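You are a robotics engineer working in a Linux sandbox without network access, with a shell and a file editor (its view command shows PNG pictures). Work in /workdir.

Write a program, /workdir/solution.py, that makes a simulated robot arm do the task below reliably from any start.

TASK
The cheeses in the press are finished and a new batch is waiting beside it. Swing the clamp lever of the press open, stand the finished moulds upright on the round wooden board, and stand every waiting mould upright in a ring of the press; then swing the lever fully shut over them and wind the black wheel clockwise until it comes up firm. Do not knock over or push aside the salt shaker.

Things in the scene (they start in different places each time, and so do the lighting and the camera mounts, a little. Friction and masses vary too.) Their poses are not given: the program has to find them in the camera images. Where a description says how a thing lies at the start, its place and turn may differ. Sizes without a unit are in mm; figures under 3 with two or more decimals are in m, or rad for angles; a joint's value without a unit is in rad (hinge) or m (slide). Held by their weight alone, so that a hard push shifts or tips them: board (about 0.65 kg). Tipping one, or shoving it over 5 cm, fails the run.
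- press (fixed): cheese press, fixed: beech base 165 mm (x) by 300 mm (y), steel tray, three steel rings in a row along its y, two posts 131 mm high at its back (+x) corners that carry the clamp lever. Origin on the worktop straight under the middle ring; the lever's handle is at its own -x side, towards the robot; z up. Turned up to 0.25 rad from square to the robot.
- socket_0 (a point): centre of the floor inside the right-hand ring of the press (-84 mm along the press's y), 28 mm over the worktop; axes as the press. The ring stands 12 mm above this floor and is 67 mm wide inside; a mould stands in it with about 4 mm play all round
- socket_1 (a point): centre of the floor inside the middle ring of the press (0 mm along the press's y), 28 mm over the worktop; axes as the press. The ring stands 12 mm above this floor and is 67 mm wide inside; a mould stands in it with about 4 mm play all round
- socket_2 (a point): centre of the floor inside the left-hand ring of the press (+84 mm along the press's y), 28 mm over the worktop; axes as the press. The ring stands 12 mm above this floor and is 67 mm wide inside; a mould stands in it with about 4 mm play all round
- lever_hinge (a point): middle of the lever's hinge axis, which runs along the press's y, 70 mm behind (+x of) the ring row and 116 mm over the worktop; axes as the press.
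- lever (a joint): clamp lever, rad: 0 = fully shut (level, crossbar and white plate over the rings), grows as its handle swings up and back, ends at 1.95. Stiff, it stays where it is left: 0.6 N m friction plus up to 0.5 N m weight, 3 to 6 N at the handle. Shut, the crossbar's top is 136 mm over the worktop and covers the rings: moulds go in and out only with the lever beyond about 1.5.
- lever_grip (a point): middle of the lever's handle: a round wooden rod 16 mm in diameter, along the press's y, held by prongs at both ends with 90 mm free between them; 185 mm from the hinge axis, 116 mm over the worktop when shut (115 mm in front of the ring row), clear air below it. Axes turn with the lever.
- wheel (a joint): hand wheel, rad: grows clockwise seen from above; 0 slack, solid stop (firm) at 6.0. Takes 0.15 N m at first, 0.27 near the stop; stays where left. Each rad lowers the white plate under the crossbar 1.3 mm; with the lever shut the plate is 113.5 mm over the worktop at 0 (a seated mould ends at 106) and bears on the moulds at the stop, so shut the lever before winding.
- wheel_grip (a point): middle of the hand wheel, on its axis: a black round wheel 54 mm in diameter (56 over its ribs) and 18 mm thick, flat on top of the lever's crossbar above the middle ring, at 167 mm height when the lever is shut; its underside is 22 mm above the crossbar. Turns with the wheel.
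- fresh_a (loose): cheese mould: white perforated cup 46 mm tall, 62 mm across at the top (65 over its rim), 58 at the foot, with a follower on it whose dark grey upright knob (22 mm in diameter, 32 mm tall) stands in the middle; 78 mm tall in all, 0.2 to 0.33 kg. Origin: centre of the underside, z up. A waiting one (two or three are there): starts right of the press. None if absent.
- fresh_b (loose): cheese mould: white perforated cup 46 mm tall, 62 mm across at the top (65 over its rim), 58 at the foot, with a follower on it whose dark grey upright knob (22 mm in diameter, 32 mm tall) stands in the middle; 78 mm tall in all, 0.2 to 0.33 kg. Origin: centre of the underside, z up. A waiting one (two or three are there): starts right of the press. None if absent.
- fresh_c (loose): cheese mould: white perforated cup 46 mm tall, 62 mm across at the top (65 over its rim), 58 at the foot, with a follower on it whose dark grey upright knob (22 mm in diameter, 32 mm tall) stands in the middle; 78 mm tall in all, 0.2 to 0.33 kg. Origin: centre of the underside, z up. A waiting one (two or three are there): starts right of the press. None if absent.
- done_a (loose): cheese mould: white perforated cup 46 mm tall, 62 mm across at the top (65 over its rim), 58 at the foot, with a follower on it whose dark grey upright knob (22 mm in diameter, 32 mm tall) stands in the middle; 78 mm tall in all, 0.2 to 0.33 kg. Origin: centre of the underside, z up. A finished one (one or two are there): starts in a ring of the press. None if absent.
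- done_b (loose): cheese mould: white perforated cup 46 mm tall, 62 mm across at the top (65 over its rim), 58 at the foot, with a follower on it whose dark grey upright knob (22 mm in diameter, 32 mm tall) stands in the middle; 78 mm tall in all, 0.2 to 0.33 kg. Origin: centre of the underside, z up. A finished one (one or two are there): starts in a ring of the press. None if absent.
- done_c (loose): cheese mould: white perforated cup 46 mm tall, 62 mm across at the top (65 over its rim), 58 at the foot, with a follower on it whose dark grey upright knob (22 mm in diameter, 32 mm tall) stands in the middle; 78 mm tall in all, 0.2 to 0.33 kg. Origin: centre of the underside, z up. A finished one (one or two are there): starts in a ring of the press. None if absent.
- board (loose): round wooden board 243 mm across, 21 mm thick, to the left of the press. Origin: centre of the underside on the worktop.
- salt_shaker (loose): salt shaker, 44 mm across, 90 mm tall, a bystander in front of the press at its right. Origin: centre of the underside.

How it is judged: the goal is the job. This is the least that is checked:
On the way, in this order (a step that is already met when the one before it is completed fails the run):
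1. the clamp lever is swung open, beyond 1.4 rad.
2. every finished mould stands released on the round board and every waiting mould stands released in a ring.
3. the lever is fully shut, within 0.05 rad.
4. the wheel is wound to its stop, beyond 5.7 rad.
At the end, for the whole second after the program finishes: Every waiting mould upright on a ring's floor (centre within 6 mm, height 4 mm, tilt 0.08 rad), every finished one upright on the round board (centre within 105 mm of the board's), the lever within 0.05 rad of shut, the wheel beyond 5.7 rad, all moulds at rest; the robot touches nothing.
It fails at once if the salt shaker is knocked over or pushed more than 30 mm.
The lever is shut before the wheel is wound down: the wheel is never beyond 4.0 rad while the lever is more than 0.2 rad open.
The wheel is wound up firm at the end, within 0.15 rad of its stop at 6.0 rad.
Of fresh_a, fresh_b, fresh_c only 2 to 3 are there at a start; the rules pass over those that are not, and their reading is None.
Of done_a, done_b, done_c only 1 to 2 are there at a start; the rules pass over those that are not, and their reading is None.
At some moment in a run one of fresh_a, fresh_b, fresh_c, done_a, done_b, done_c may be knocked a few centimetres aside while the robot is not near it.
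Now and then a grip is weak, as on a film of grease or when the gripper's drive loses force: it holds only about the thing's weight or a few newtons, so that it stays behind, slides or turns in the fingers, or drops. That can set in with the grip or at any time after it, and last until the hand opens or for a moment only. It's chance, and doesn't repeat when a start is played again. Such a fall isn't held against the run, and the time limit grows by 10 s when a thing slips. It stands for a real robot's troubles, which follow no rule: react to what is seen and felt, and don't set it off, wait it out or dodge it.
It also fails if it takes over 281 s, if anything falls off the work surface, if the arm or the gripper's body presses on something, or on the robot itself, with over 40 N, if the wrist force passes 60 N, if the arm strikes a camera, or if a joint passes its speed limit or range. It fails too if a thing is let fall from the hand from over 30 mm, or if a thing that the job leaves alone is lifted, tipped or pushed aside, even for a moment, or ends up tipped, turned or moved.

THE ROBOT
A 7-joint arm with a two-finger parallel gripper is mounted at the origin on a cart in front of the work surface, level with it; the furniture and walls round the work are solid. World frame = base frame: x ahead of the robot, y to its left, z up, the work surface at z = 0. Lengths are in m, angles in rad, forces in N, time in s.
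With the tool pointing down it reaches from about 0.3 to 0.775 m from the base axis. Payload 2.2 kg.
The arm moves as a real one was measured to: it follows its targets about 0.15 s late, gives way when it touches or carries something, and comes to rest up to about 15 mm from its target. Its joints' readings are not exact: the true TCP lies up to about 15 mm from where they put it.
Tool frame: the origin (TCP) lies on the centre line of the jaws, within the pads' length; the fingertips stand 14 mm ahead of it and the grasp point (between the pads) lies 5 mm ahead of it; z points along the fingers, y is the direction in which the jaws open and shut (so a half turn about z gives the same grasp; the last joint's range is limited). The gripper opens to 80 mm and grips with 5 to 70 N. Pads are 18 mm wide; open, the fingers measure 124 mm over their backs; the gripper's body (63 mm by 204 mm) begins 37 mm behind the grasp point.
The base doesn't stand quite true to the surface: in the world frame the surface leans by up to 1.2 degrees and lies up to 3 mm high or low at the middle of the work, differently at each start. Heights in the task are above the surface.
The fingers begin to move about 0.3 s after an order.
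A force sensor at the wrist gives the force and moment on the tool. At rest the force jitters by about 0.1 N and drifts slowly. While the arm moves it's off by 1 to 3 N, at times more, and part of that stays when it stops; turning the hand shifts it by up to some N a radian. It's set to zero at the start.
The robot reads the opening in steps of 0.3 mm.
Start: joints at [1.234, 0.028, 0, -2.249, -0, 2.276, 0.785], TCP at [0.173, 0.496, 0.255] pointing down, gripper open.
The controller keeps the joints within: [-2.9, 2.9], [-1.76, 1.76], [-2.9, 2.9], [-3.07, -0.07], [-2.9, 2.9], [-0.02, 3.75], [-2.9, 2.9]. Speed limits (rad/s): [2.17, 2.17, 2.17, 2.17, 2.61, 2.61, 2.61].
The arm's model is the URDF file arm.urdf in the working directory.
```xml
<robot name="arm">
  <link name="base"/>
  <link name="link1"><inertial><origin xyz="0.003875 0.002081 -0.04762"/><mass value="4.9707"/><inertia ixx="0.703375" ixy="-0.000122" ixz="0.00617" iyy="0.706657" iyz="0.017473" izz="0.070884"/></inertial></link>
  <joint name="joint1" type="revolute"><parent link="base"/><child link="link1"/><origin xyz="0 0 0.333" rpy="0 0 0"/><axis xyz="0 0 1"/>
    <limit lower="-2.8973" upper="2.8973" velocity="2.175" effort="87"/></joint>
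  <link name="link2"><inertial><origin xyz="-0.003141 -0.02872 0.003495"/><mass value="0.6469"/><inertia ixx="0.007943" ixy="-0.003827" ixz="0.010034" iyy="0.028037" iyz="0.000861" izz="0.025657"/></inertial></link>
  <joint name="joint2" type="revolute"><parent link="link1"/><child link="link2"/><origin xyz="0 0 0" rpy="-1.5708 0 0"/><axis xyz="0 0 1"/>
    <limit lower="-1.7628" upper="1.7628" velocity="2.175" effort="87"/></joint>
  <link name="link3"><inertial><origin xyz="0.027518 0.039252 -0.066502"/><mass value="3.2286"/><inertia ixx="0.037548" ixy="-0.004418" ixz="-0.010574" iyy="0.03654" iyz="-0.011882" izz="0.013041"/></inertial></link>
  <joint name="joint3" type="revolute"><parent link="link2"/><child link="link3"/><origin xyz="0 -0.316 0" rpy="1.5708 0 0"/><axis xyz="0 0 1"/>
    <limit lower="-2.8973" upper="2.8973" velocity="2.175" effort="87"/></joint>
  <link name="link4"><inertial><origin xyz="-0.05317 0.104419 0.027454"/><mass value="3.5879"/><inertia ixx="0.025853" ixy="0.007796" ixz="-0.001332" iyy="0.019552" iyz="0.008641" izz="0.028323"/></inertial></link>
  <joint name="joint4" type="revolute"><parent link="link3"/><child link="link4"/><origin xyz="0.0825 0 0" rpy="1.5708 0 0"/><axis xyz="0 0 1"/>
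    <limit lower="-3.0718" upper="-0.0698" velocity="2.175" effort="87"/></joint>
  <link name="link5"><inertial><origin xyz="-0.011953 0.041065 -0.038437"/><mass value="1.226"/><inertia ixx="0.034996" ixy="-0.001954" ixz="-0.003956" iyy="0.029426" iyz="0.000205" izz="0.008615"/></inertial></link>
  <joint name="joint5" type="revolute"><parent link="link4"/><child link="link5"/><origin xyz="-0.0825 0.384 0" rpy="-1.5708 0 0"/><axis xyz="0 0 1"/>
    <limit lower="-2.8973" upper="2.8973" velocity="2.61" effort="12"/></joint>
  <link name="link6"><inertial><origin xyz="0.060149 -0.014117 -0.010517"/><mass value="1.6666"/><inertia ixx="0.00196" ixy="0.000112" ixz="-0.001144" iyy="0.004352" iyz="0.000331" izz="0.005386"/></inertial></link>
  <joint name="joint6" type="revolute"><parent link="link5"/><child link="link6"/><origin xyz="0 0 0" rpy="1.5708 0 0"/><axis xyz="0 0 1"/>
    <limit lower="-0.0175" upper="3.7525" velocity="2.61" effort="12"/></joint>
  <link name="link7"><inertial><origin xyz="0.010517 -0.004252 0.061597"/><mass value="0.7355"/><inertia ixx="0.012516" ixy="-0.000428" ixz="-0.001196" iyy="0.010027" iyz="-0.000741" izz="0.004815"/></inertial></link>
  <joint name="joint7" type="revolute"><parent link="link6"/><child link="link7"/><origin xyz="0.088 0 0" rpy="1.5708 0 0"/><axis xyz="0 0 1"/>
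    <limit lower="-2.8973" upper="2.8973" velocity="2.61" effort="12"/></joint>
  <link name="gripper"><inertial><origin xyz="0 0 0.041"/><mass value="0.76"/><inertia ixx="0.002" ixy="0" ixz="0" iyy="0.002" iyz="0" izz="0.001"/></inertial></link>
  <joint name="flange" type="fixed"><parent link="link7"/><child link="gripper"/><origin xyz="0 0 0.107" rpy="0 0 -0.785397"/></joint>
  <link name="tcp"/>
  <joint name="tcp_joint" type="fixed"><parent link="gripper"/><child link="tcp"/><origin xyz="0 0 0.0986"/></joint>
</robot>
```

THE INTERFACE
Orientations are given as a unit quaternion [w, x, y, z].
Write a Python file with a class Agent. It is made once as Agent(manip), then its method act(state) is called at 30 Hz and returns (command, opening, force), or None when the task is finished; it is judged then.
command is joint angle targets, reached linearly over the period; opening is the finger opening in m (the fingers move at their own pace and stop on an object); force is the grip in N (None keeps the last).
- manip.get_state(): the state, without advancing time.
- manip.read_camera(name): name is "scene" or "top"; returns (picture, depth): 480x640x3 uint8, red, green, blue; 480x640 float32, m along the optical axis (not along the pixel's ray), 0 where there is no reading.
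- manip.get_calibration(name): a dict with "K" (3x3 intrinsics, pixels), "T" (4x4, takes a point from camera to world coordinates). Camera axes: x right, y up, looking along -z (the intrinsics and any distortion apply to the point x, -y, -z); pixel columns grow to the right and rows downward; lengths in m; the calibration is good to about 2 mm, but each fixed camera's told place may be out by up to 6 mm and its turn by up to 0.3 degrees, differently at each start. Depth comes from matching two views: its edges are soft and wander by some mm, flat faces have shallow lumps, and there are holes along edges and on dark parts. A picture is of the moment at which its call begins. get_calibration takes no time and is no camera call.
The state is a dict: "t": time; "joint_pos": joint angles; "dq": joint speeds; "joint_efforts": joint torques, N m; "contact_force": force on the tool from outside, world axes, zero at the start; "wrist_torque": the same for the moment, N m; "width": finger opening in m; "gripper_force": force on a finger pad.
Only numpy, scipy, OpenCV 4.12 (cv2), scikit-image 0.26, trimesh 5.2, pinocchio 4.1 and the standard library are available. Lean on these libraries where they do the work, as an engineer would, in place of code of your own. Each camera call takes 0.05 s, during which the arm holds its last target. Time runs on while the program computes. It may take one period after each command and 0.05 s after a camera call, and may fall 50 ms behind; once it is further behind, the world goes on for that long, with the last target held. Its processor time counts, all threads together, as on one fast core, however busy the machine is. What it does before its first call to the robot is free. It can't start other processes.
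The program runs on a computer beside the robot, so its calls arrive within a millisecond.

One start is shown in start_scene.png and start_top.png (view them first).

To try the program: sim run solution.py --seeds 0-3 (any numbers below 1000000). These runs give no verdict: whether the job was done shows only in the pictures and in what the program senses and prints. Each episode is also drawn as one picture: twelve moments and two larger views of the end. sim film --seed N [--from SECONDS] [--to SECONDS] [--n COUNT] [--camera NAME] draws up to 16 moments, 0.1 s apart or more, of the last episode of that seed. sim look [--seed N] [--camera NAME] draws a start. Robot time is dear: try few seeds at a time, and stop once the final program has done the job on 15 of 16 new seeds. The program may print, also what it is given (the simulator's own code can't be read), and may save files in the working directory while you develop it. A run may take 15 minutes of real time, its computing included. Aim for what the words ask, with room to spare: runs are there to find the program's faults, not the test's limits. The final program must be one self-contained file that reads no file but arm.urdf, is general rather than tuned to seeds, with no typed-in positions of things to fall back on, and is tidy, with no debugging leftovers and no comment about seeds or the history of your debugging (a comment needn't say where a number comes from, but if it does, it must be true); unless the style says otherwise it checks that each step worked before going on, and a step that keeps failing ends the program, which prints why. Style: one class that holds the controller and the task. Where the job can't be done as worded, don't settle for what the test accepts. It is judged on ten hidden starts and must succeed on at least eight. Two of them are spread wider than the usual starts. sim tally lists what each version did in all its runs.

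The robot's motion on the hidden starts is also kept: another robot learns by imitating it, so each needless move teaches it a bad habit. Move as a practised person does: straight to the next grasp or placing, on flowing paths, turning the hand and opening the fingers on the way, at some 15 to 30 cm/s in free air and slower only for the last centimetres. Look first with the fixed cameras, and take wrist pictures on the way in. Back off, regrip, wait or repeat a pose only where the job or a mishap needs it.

View /workdir/start_scene.png

View /workdir/start_top.png

```bash
cd /workdir; ls -la; sim --help; sim run --help; sim film --help; sim look --help; nproc; python3 -V
```

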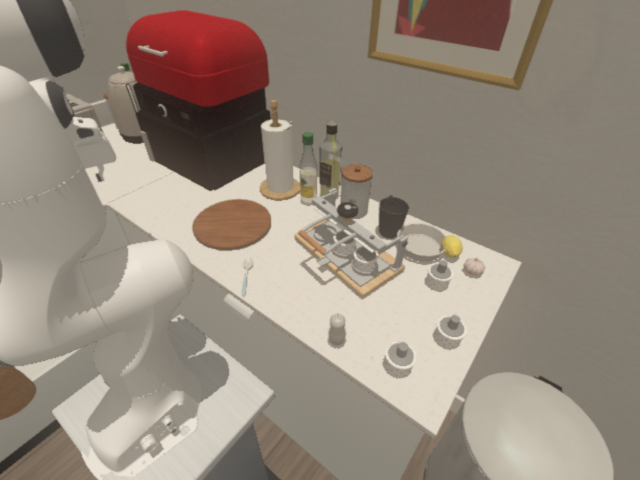

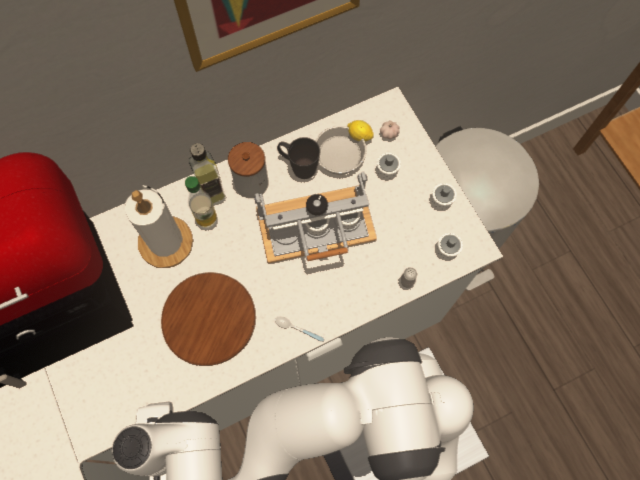

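```text
total 692
drwxr-xr-x  3 agent agent   4096 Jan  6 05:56 .
drwxr-xr-x 23 root  root    4096 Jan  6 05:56 ..
-rw-r--r--  1 agent agent   3571 Jan  1  1970 arm.urdf
drwxr-xr-x  2 agent agent   4096 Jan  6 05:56 pics
-rw-r--r--  1 agent agent 345812 Jan  1  1970 start_scene.png
-rw-r--r--  1 agent agent 342764 Jan  1  1970 start_top.png
usage: sim [-h] {run,look,film,tally} ...

positional arguments:
  {run,look,film,tally}

options:
  -h, --help            show this help message and exit
usage: sim run [-h] [--seeds SEEDS] [--film] program

positional arguments:
  program

options:
  -h, --help     show this help message and exit
  --seeds SEEDS
  --film
usage: sim film [-h] [--seed SEED] [--from START] [--to STOP] [--n N]
                [--camera CAMERA]

options:
  -h, --help       show this help message and exit
  --seed SEED
  --from START
  --to STOP
  --n N
  --camera CAMERA
usage: sim look [-h] [--seed SEED] [--camera CAMERA]

options:
  -h, --help       show this help message and exit
  --seed SEED
  --camera CAMERA
4
Python 3.13.15
```

```bash
cd /workdir; mkdir -p data; cat > grab.py <<'E'
import numpy as np, pickle, time, os
class Agent:
    def __init__(s, m):
        s.m=m
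    def act(s, st):
        d={'st':st}
        for n in ('scene','top'):
            d[n]=[s.m.read_camera(n) for _ in range(3)]
            d[n+'_cal']=s.m.get_calibration(n)
        k='%.5f'%d['top_cal']['T'][0][3]
        pickle.dump(d,open('data/g_%s.pkl'%k,'wb'))
        print(k, st, d['scene_cal'], d['top_cal'])
        return None
E
time sim run grab.py --seeds 0-11 > grab.log; head -c 5000 grab.log; ls data pics; sim tally
```

```text
seed 0: ran (1.6 s)
  peaks (forces smoothed over 0.04 s; joint_speed as a share of its limit): {'wrist_N': 0.06, 'joint_speed': 0.0}
  printed:
    -0.01992 {'t': 0.0, 'joint_pos': array([ 1.23389318e+00,  3.12745135e-02,  1.12942993e-04, -2.24827684e+00,
           -3.86824029e-06,  2.27637766e+00,  7.85412627e-01]), 'dq': array([-0.00304548, -0.00106268, -0.00238316,  0.00031232,  0.00171751,
            0.00479534,  0.00031173]), 'joint_efforts': array([ -0.13439674, -30.28803808,  -0.06758559,  21.18402039,
             0.46753716,   2.37216646,  -0.08835382]), 'contact_force': array([0., 0., 0.]), 'wrist_torque': array([-0.00170309, -0.00110162, -0.00256172]), 'gripper_force': 0.0, 'width': 0.08063999999999999} {'K': array([[357.20662071,   0.        , 321.89579635],
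           [  0.        , 357.20662071, 240.72205398],
           [  0.        ,   0.        ,   1.        ]]), 'T': array([[ 0.59279682,  0.53241452, -0.60425716, -0.07697212],
           [-0.80457083,  0.35847494, -0.47345697, -0.46458865],
           [-0.03546432,  0.76683147,  0.64086799,  0.70040618],
           [ 0.        ,  0.        ,  0.        ,  1.        ]])} {'K': array([[656.88213114,   0.        , 321.25117891],
           [  0.        , 656.88213114, 247.6443385 ],
           [  0.        ,   0.        ,   1.        ]]), 'T': array([[-0.46052884,  0.83129958, -0.31121406, -0.0199162 ],
           [-0.88761697, -0.43405568,  0.15405122,  0.24319643],
           [-0.00702152,  0.34718391,  0.93777078,  1.66850147],
           [ 0.        ,  0.        ,  0.        ,  1.        ]])}
seed 1: ran (1.6 s)
  peaks (forces smoothed over 0.04 s; joint_speed as a share of its limit): {'wrist_N': 0.06, 'joint_speed': 0.0}
  printed:
    0.00681 {'t': 0.0, 'joint_pos': array([ 1.23393725e+00,  3.13047804e-02,  1.11999699e-04, -2.24827863e+00,
           -1.62484794e-06,  2.27640173e+00,  7.85396660e-01]), 'dq': array([-0.00266327, -0.00049228,  0.00303818,  0.00180002,  0.0015208 ,
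            0.0028248 ,  0.00119948]), 'joint_efforts': array([ -0.4946062 , -29.90185329,  -0.40740406,  21.3858205 ,
             0.49409164,   2.41039935,  -0.08833817]), 'contact_force': array([0., 0., 0.]), 'wrist_torque': array([ 0.00252793, -0.00578379,  0.00171119]), 'gripper_force': 0.0, 'width': 0.08063999999999999} {'K': array([[357.20662071,   0.        , 321.89579635],
           [  0.        , 357.20662071, 240.72205398],
           [  0.        ,   0.        ,   1.        ]]), 'T': array([[ 0.6012739 ,  0.52456274, -0.60274673, -0.04928991],
           [-0.79894005,  0.3825709 , -0.46404127, -0.43760441],
           [-0.0128254 ,  0.76057441,  0.64912408,  0.71429372],
           [ 0.        ,  0.        ,  0.        ,  1.        ]])} {'K': array([[656.88213114,   0.        , 321.25117891],
           [  0.        , 656.88213114, 247.6443385 ],
           [  0.        ,   0.        ,   1.        ]]), 'T': array([[-5.17240992e-01,  8.09495651e-01, -2.77810270e-01,
             6.80543559e-03],
           [-8.55839392e-01, -4.88916640e-01,  1.68817813e-01,
             2.52881232e-01],
           [ 8.31221450e-04,  3.25080466e-01,  9.45685994e-01,
             1.66577095e+00],
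           [ 0.00000000e+00,  0.00000000e+00,  0.00000000e+00,
             1.00000000e+00]])}
seed 2: ran (1.6 s)
  peaks (forces smoothed over 0.04 s; joint_speed as a share of its limit): {'wrist_N': 0.07, 'joint_speed': 0.0}
  printed:
    -0.04039 {'t': 0.0, 'joint_pos': array([ 1.23391193e+00,  3.12763345e-02,  1.06716803e-04, -2.24827903e+00,
           -1.03190856e-05,  2.27640415e+00,  7.85402203e-01]), 'dq': array([ 0.00187729,  0.0013448 ,  0.00200206, -0.00172784,  0.00179043,
            0.0004139 ,  0.00039218]), 'joint_efforts': array([-4.93088839e-02, -3.03691210e+01, -3.87896024e-03,  2.11414064e+01,
            4.70110707e-01,  2.36618748e+00, -1.08034933e-01]), 'contact_force': array([0., 0., 0.]), 'wrist_torque': array([ 0.00063665,  0.00332145, -0.00180899]), 'gripper_force': 0.0, 'width': 0.08063999999999999} {'K': array([[357.20662071,   0.        , 321.89579635],
           [  0.        , 357.20662071, 240.72205398],
           [  0.        ,   0.        ,   1.        ]]), 'T': array([[ 0.60404636,  0.51328174, -0.60964732, -0.08436906],
           [-0.79691499,  0.38193808, -0.46802757, -0.46686972],
           [-0.00738248,  0.76854743,  0.63975022,  0.70231953],
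           [ 0.        ,  0.        ,  0.        ,  1.        ]])} {'K': array([[656.88213114,   0.        , 321.25117891],
           [  0.        , 656.88213114, 247.6443385 ],
           [  0.        ,   0.        ,   1.        ]]), 'T': array([[-0.4862908 ,  0.81674035, -0.31057439, -0.04038569],
           [-0.87341051, -0.46490695,  0.14496762,  0.22011894],
           [-0.02598729,  0.34175536,  0.93942958,  1.68808514],
           [ 0.        ,  0.        ,  0.        ,  1.        ]])}
seed 3: ran (1.6 s)
  peaks (forces smoothed over 0.04 s; joint_speed as a share of its limit):data:
g_-0.00847.pkl
g_-0.01223.pkl
g_-0.01992.pkl
g_-0.02386.pkl
g_-0.03356.pkl
g_-0.03491.pkl
g_-0.04039.pkl
g_-0.04348.pkl
g_-0.05248.pkl
g_-0.05605.pkl
g_0.00095.pkl
g_0.00681.pkl

pics:
version 1, grab.py: 12 runs, on seeds 0-11; peak wrist force 0 N, highest fall 0 mm, largest shift of a thing to be left alone 3 mm
The program as it stands hasn't run.

real	3m8.039s
user	0m0.076s
sys	0m0.008s
```

```bash
cd /workdir; python3 - <<'E'
import re,os
t=open('grab.log').read()
for s,k in re.findall(r'seed (\d+): ran.*?printed:\s+(\S+) ',t,re.S):
    if os.path.exists(f'data/g_{k}.pkl'): os.rename(f'data/g_{k}.pkl',f'data/s{s}.pkl')
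E
ls data; grep -v '^      ' grab.log | cut -c1-200 | grep -v "'t'"| tail -30
cat > viz.py <<'E'
import pickle,numpy as np,cv2
def load(s): return pickle.load(open(f'data/s{s}.pkl','rb'))
def cloud(dep,cal):
    K,T=cal['K'],cal['T'];v,u=np.mgrid[:480,:640]
    p=np.stack([(u-K[0,2])/K[0,0]*dep,-(v-K[1,2])/K[1,1]*dep,-dep],-1)
    return p@T[:3,:3].T+T[:3,3]
if __name__=='__main__':
  for c in('top','scene'):
    ims=[load(s)[c][0][0][...,::-1] for s in range(12)]
    cv2.imwrite(f'pics/all_{c}.png',np.vstack([np.hstack(ims[i:i+3]) for i in range(0,12,3)]))
E
python3 viz.py; python3 -c "import matplotlib; print('mpl')"
```

View /workdir/pics/all_top.png

View /workdir/pics/all_scene.png

```text
s0.pkl
s1.pkl
s10.pkl
s11.pkl
s2.pkl
s3.pkl
s4.pkl
s5.pkl
s6.pkl
s7.pkl
s8.pkl
s9.pkl
  peaks (forces smoothed over 0.04 s; joint_speed as a share of its limit): {'wrist_N': 0.07, 'joint_speed': 0.0}
  printed:
seed 3: ran (1.6 s)
  peaks (forces smoothed over 0.04 s; joint_speed as a share of its limit): {'wrist_N': 0.04, 'joint_speed': 0.0}
  printed:
seed 4: ran (1.6 s)
  peaks (forces smoothed over 0.04 s; joint_speed as a share of its limit): {'wrist_N': 0.05, 'joint_speed': 0.0}
  printed:
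seed 5: ran (1.6 s)
  peaks (forces smoothed over 0.04 s; joint_speed as a share of its limit): {'wrist_N': 0.06, 'joint_speed': 0.0}
  printed:
seed 6: ran (1.6 s)
  peaks (forces smoothed over 0.04 s; joint_speed as a share of its limit): {'wrist_N': 0.07, 'joint_speed': 0.0}
  printed:
seed 7: ran (1.6 s)
  peaks (forces smoothed over 0.04 s; joint_speed as a share of its limit): {'wrist_N': 0.08, 'joint_speed': 0.0}
  printed:
seed 8: ran (1.6 s)
  peaks (forces smoothed over 0.04 s; joint_speed as a share of its limit): {'wrist_N': 0.06, 'joint_speed': 0.0}
  printed:
seed 9: ran (1.6 s)
  peaks (forces smoothed over 0.04 s; joint_speed as a share of its limit): {'wrist_N': 0.07, 'joint_speed': 0.0}
  printed:
seed 10: ran (1.68 s, 0.08 s of it while the program computed)
  peaks (forces smoothed over 0.04 s; joint_speed as a share of its limit): {'wrist_N': 0.08, 'joint_speed': 0.0}
  printed:
seed 11: ran (1.6 s)
  peaks (forces smoothed over 0.04 s; joint_speed as a share of its limit): {'wrist_N': 0.04, 'joint_speed': 0.0}
  printed:
12 run
Traceback (most recent call last):
  File "<string>", line 1, in <module>
    import matplotlib; print('mpl')
    ^^^^^^^^^^^^^^^^^
ModuleNotFoundError: No module named 'matplotlib'
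```

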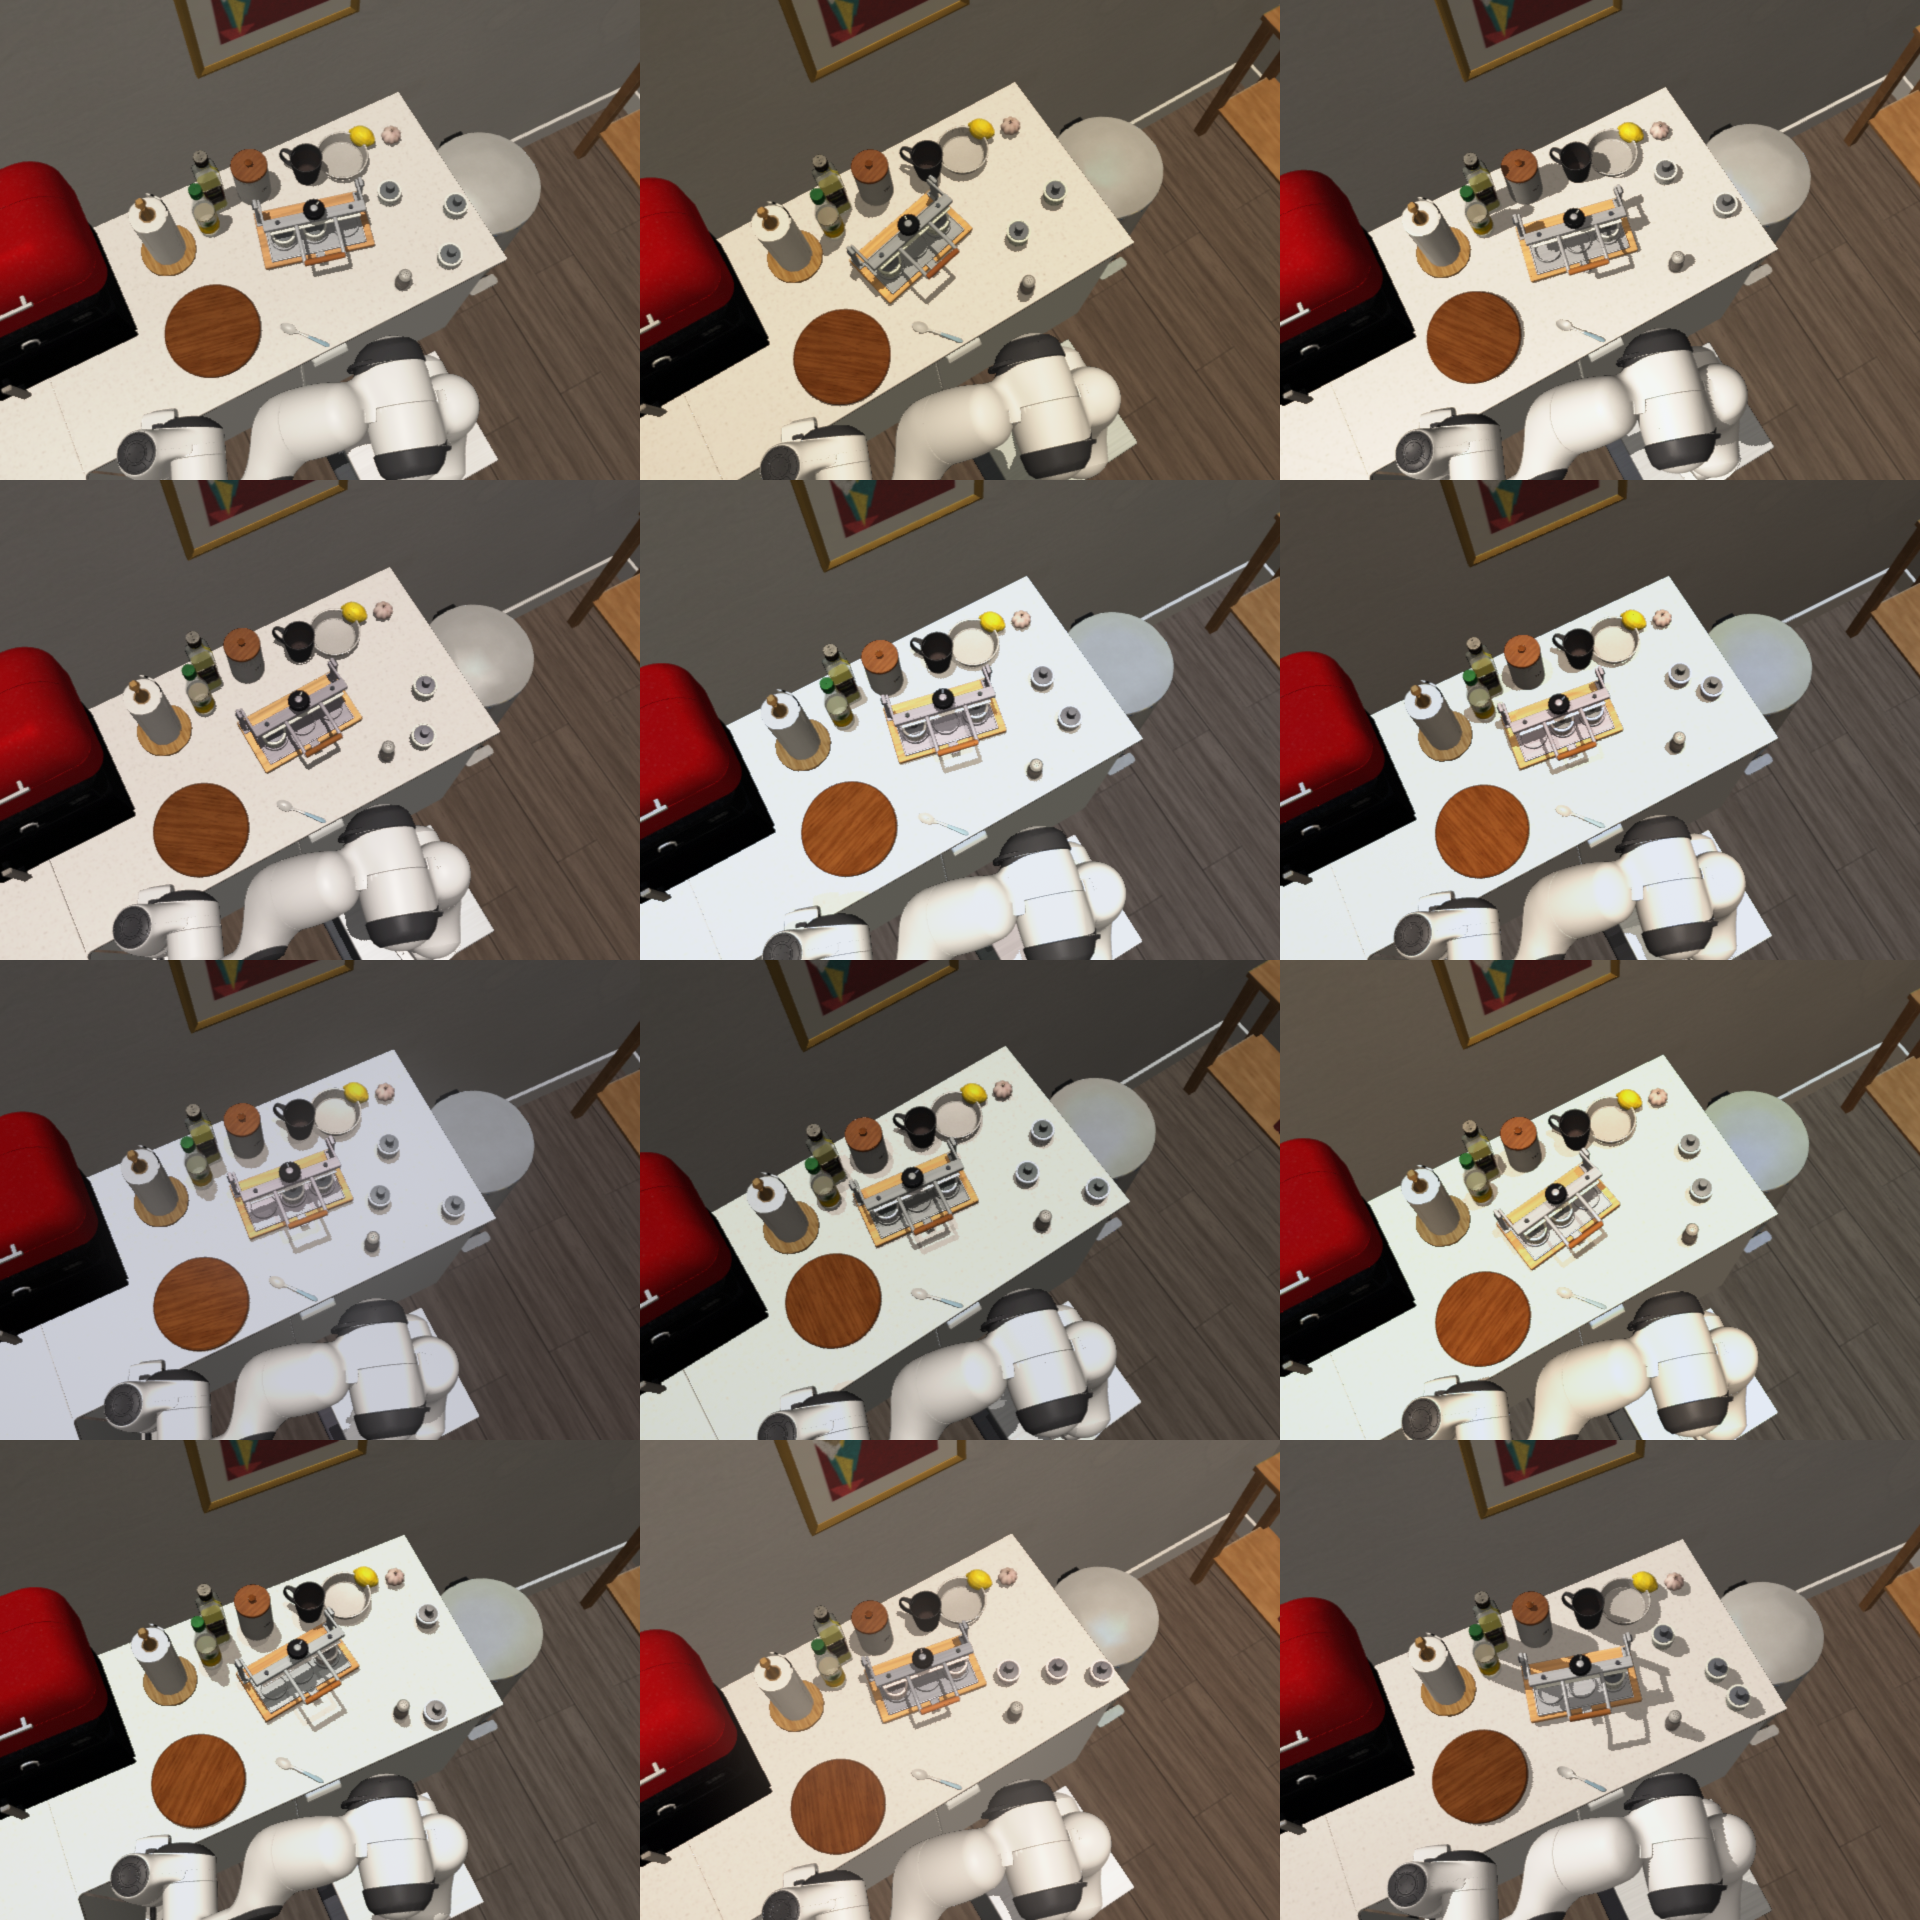

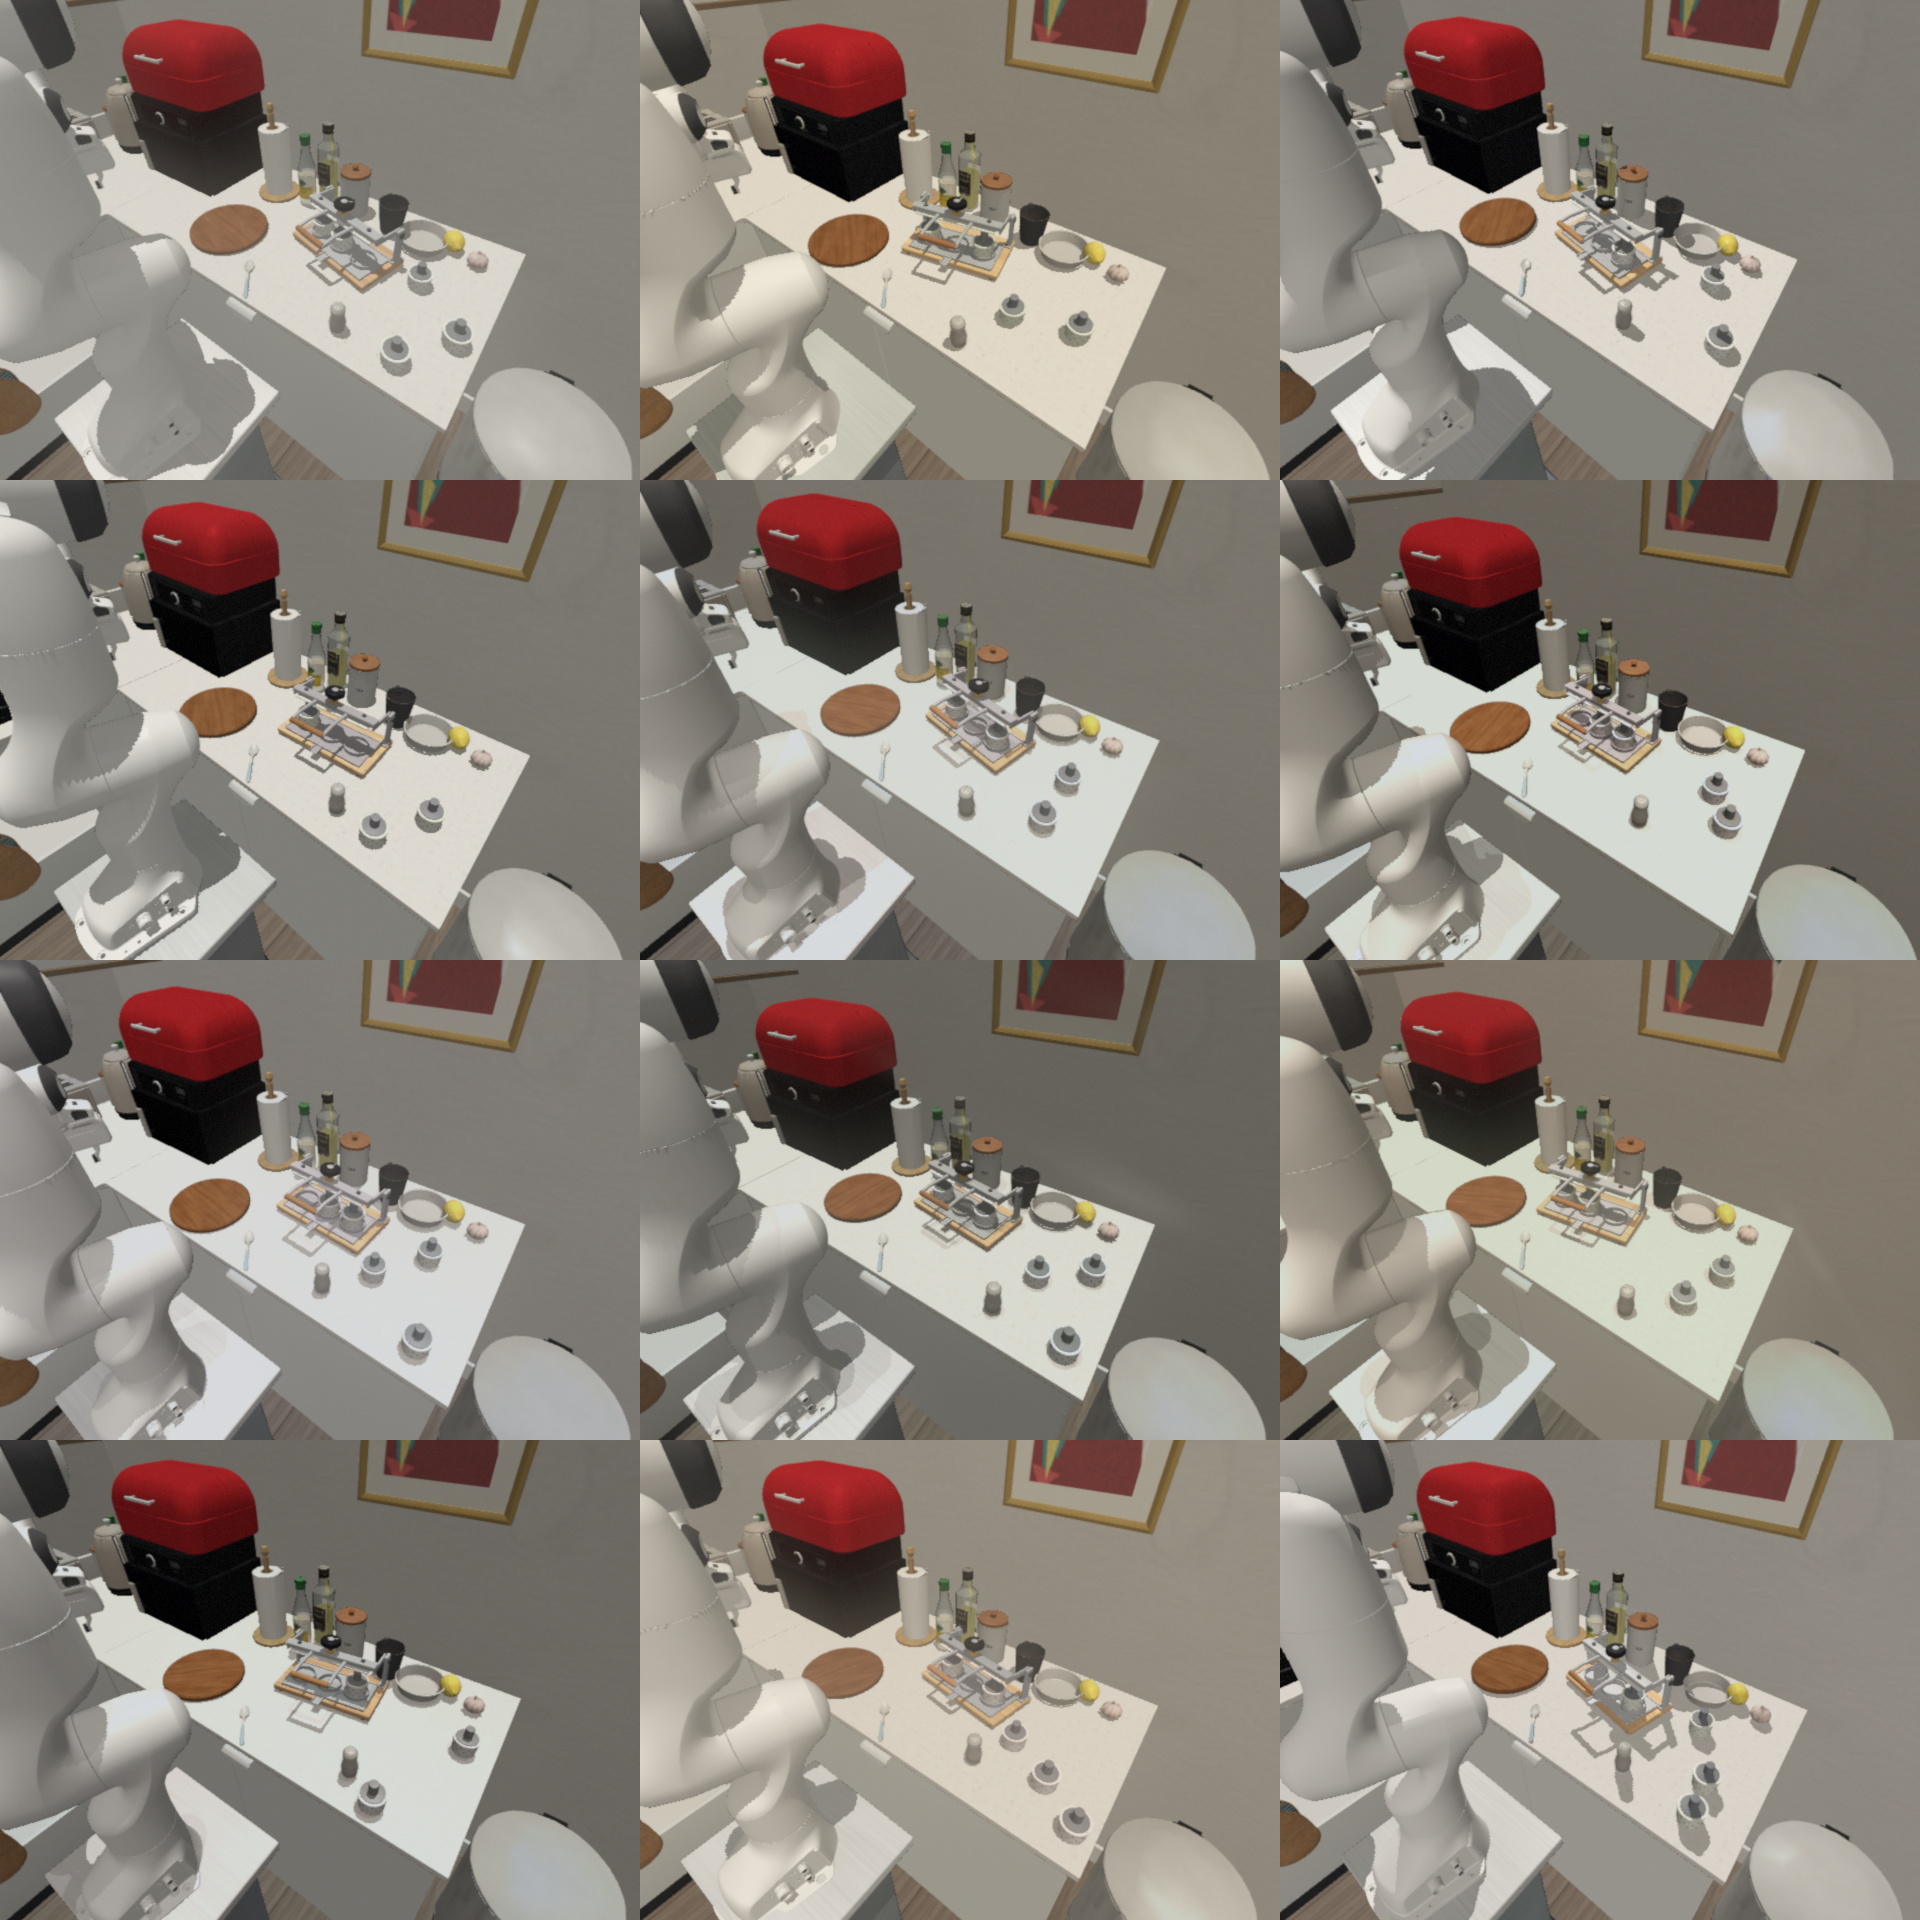

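```bash
cd /workdir; cat > v2.py <<'E'
from viz import *
d=load(0)
rows=[]
for c,(u0,v0) in(('top',(235,150)),('scene',(270,180))):
    im,dep=d[c][0]
    P=cloud(dep,d[c+'_cal'])
    z=P[...,2]
    h=cv2.applyColorMap(np.clip((z+0.02)/0.21*255,0,255).astype(np.uint8),cv2.COLORMAP_TURBO);h[dep==0]=0
    f=lambda a,i:cv2.resize(a[v0:v0+200,u0:u0+240],None,fx=4,fy=4,interpolation=i)
    rows.append(np.hstack([f(im[...,::-1],cv2.INTER_CUBIC),f(h,0)]))
    d2=d[c][1][1];m=(dep>0)&(d2>0)&(abs(z)<.02)&(P[...,0]>.3)
    print(c,'frame diff',np.std((dep-d2)[m]))
cv2.imwrite('pics/a.png',np.vstack(rows))
for s in range(12):
  d=load(s)
  for c in('top','scene'):
    dep=d[c][0][1];P=cloud(dep,d[c+'_cal'])[dep>0]
    P=P[(abs(P[:,2])<.03)&(P[:,0]>.3)&(P[:,0]<.8)&(abs(P[:,1])<.5)]
    A=np.c_[P[:,0]-.5,P[:,1],np.ones(len(P))];m=np.ones(len(P),bool)
    for t in(.012,.008,.005,.005,.005):
        k=np.linalg.lstsq(A[m],P[m,2])[0];r=P[:,2]-A@k;m=abs(r)<t
    print(s,c,(k*1000).round(1),(r[m].std()*1000).round(2),end=' | ')
  print()
E
python3 v2.py
```

View /workdir/pics/a.png

```text
top frame diff 0.0072333426
scene frame diff 0.0037334496
0 top [ 0.3 11.   1.4] 2.76 | 0 scene [-3.3 16.4  7.1] 2.05 | 
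1 top [-14.4   5.8   6.5] 2.77 | 1 scene [-15.2   3.6   3.6] 1.94 | 
2 top [ 5.4 18.4  9.1] 2.74 | 2 scene [ 6.9 20.8 -0.1] 2.04 | 
3 top [20.4  3.2  3.6] 2.77 | 3 scene [23.7  4.7 -0.3] 2.04 | 
4 top [-5.7  2.4 -6.1] 2.75 | 4 scene [-13.2  -2.7   5.3] 2.02 | 
5 top [ -2.4  25.  -12.2] 2.78 | 5 scene [ 0.5 16.7 -2.7] 1.99 | 
6 top [-14.4   2.7  10.8] 2.77 | 6 scene [-10.4   5.2   9.3] 1.99 | 
7 top [19.  18.2 10.8] 2.75 | 7 scene [ 8.5 19.2 -1. ] 2.09 | 
8 top [-9.7  7.  -1.6] 2.78 | 8 scene [-2.2 -2.6  2.2] 2.02 | 
9 top [-10.7  -2.5   6.9] 2.78 | 9 scene [-9.3 -1.5  6.9] 1.95 | 
10 top [-9.9 10.9  8.6] 2.77 | 10 scene [-9.5 11.3  4.1] 2.0 | 
11 top [10.6  0.7 -6.3] 2.77 | 11 scene [ 8.  -5.7 -2.9] 2.11 |
```

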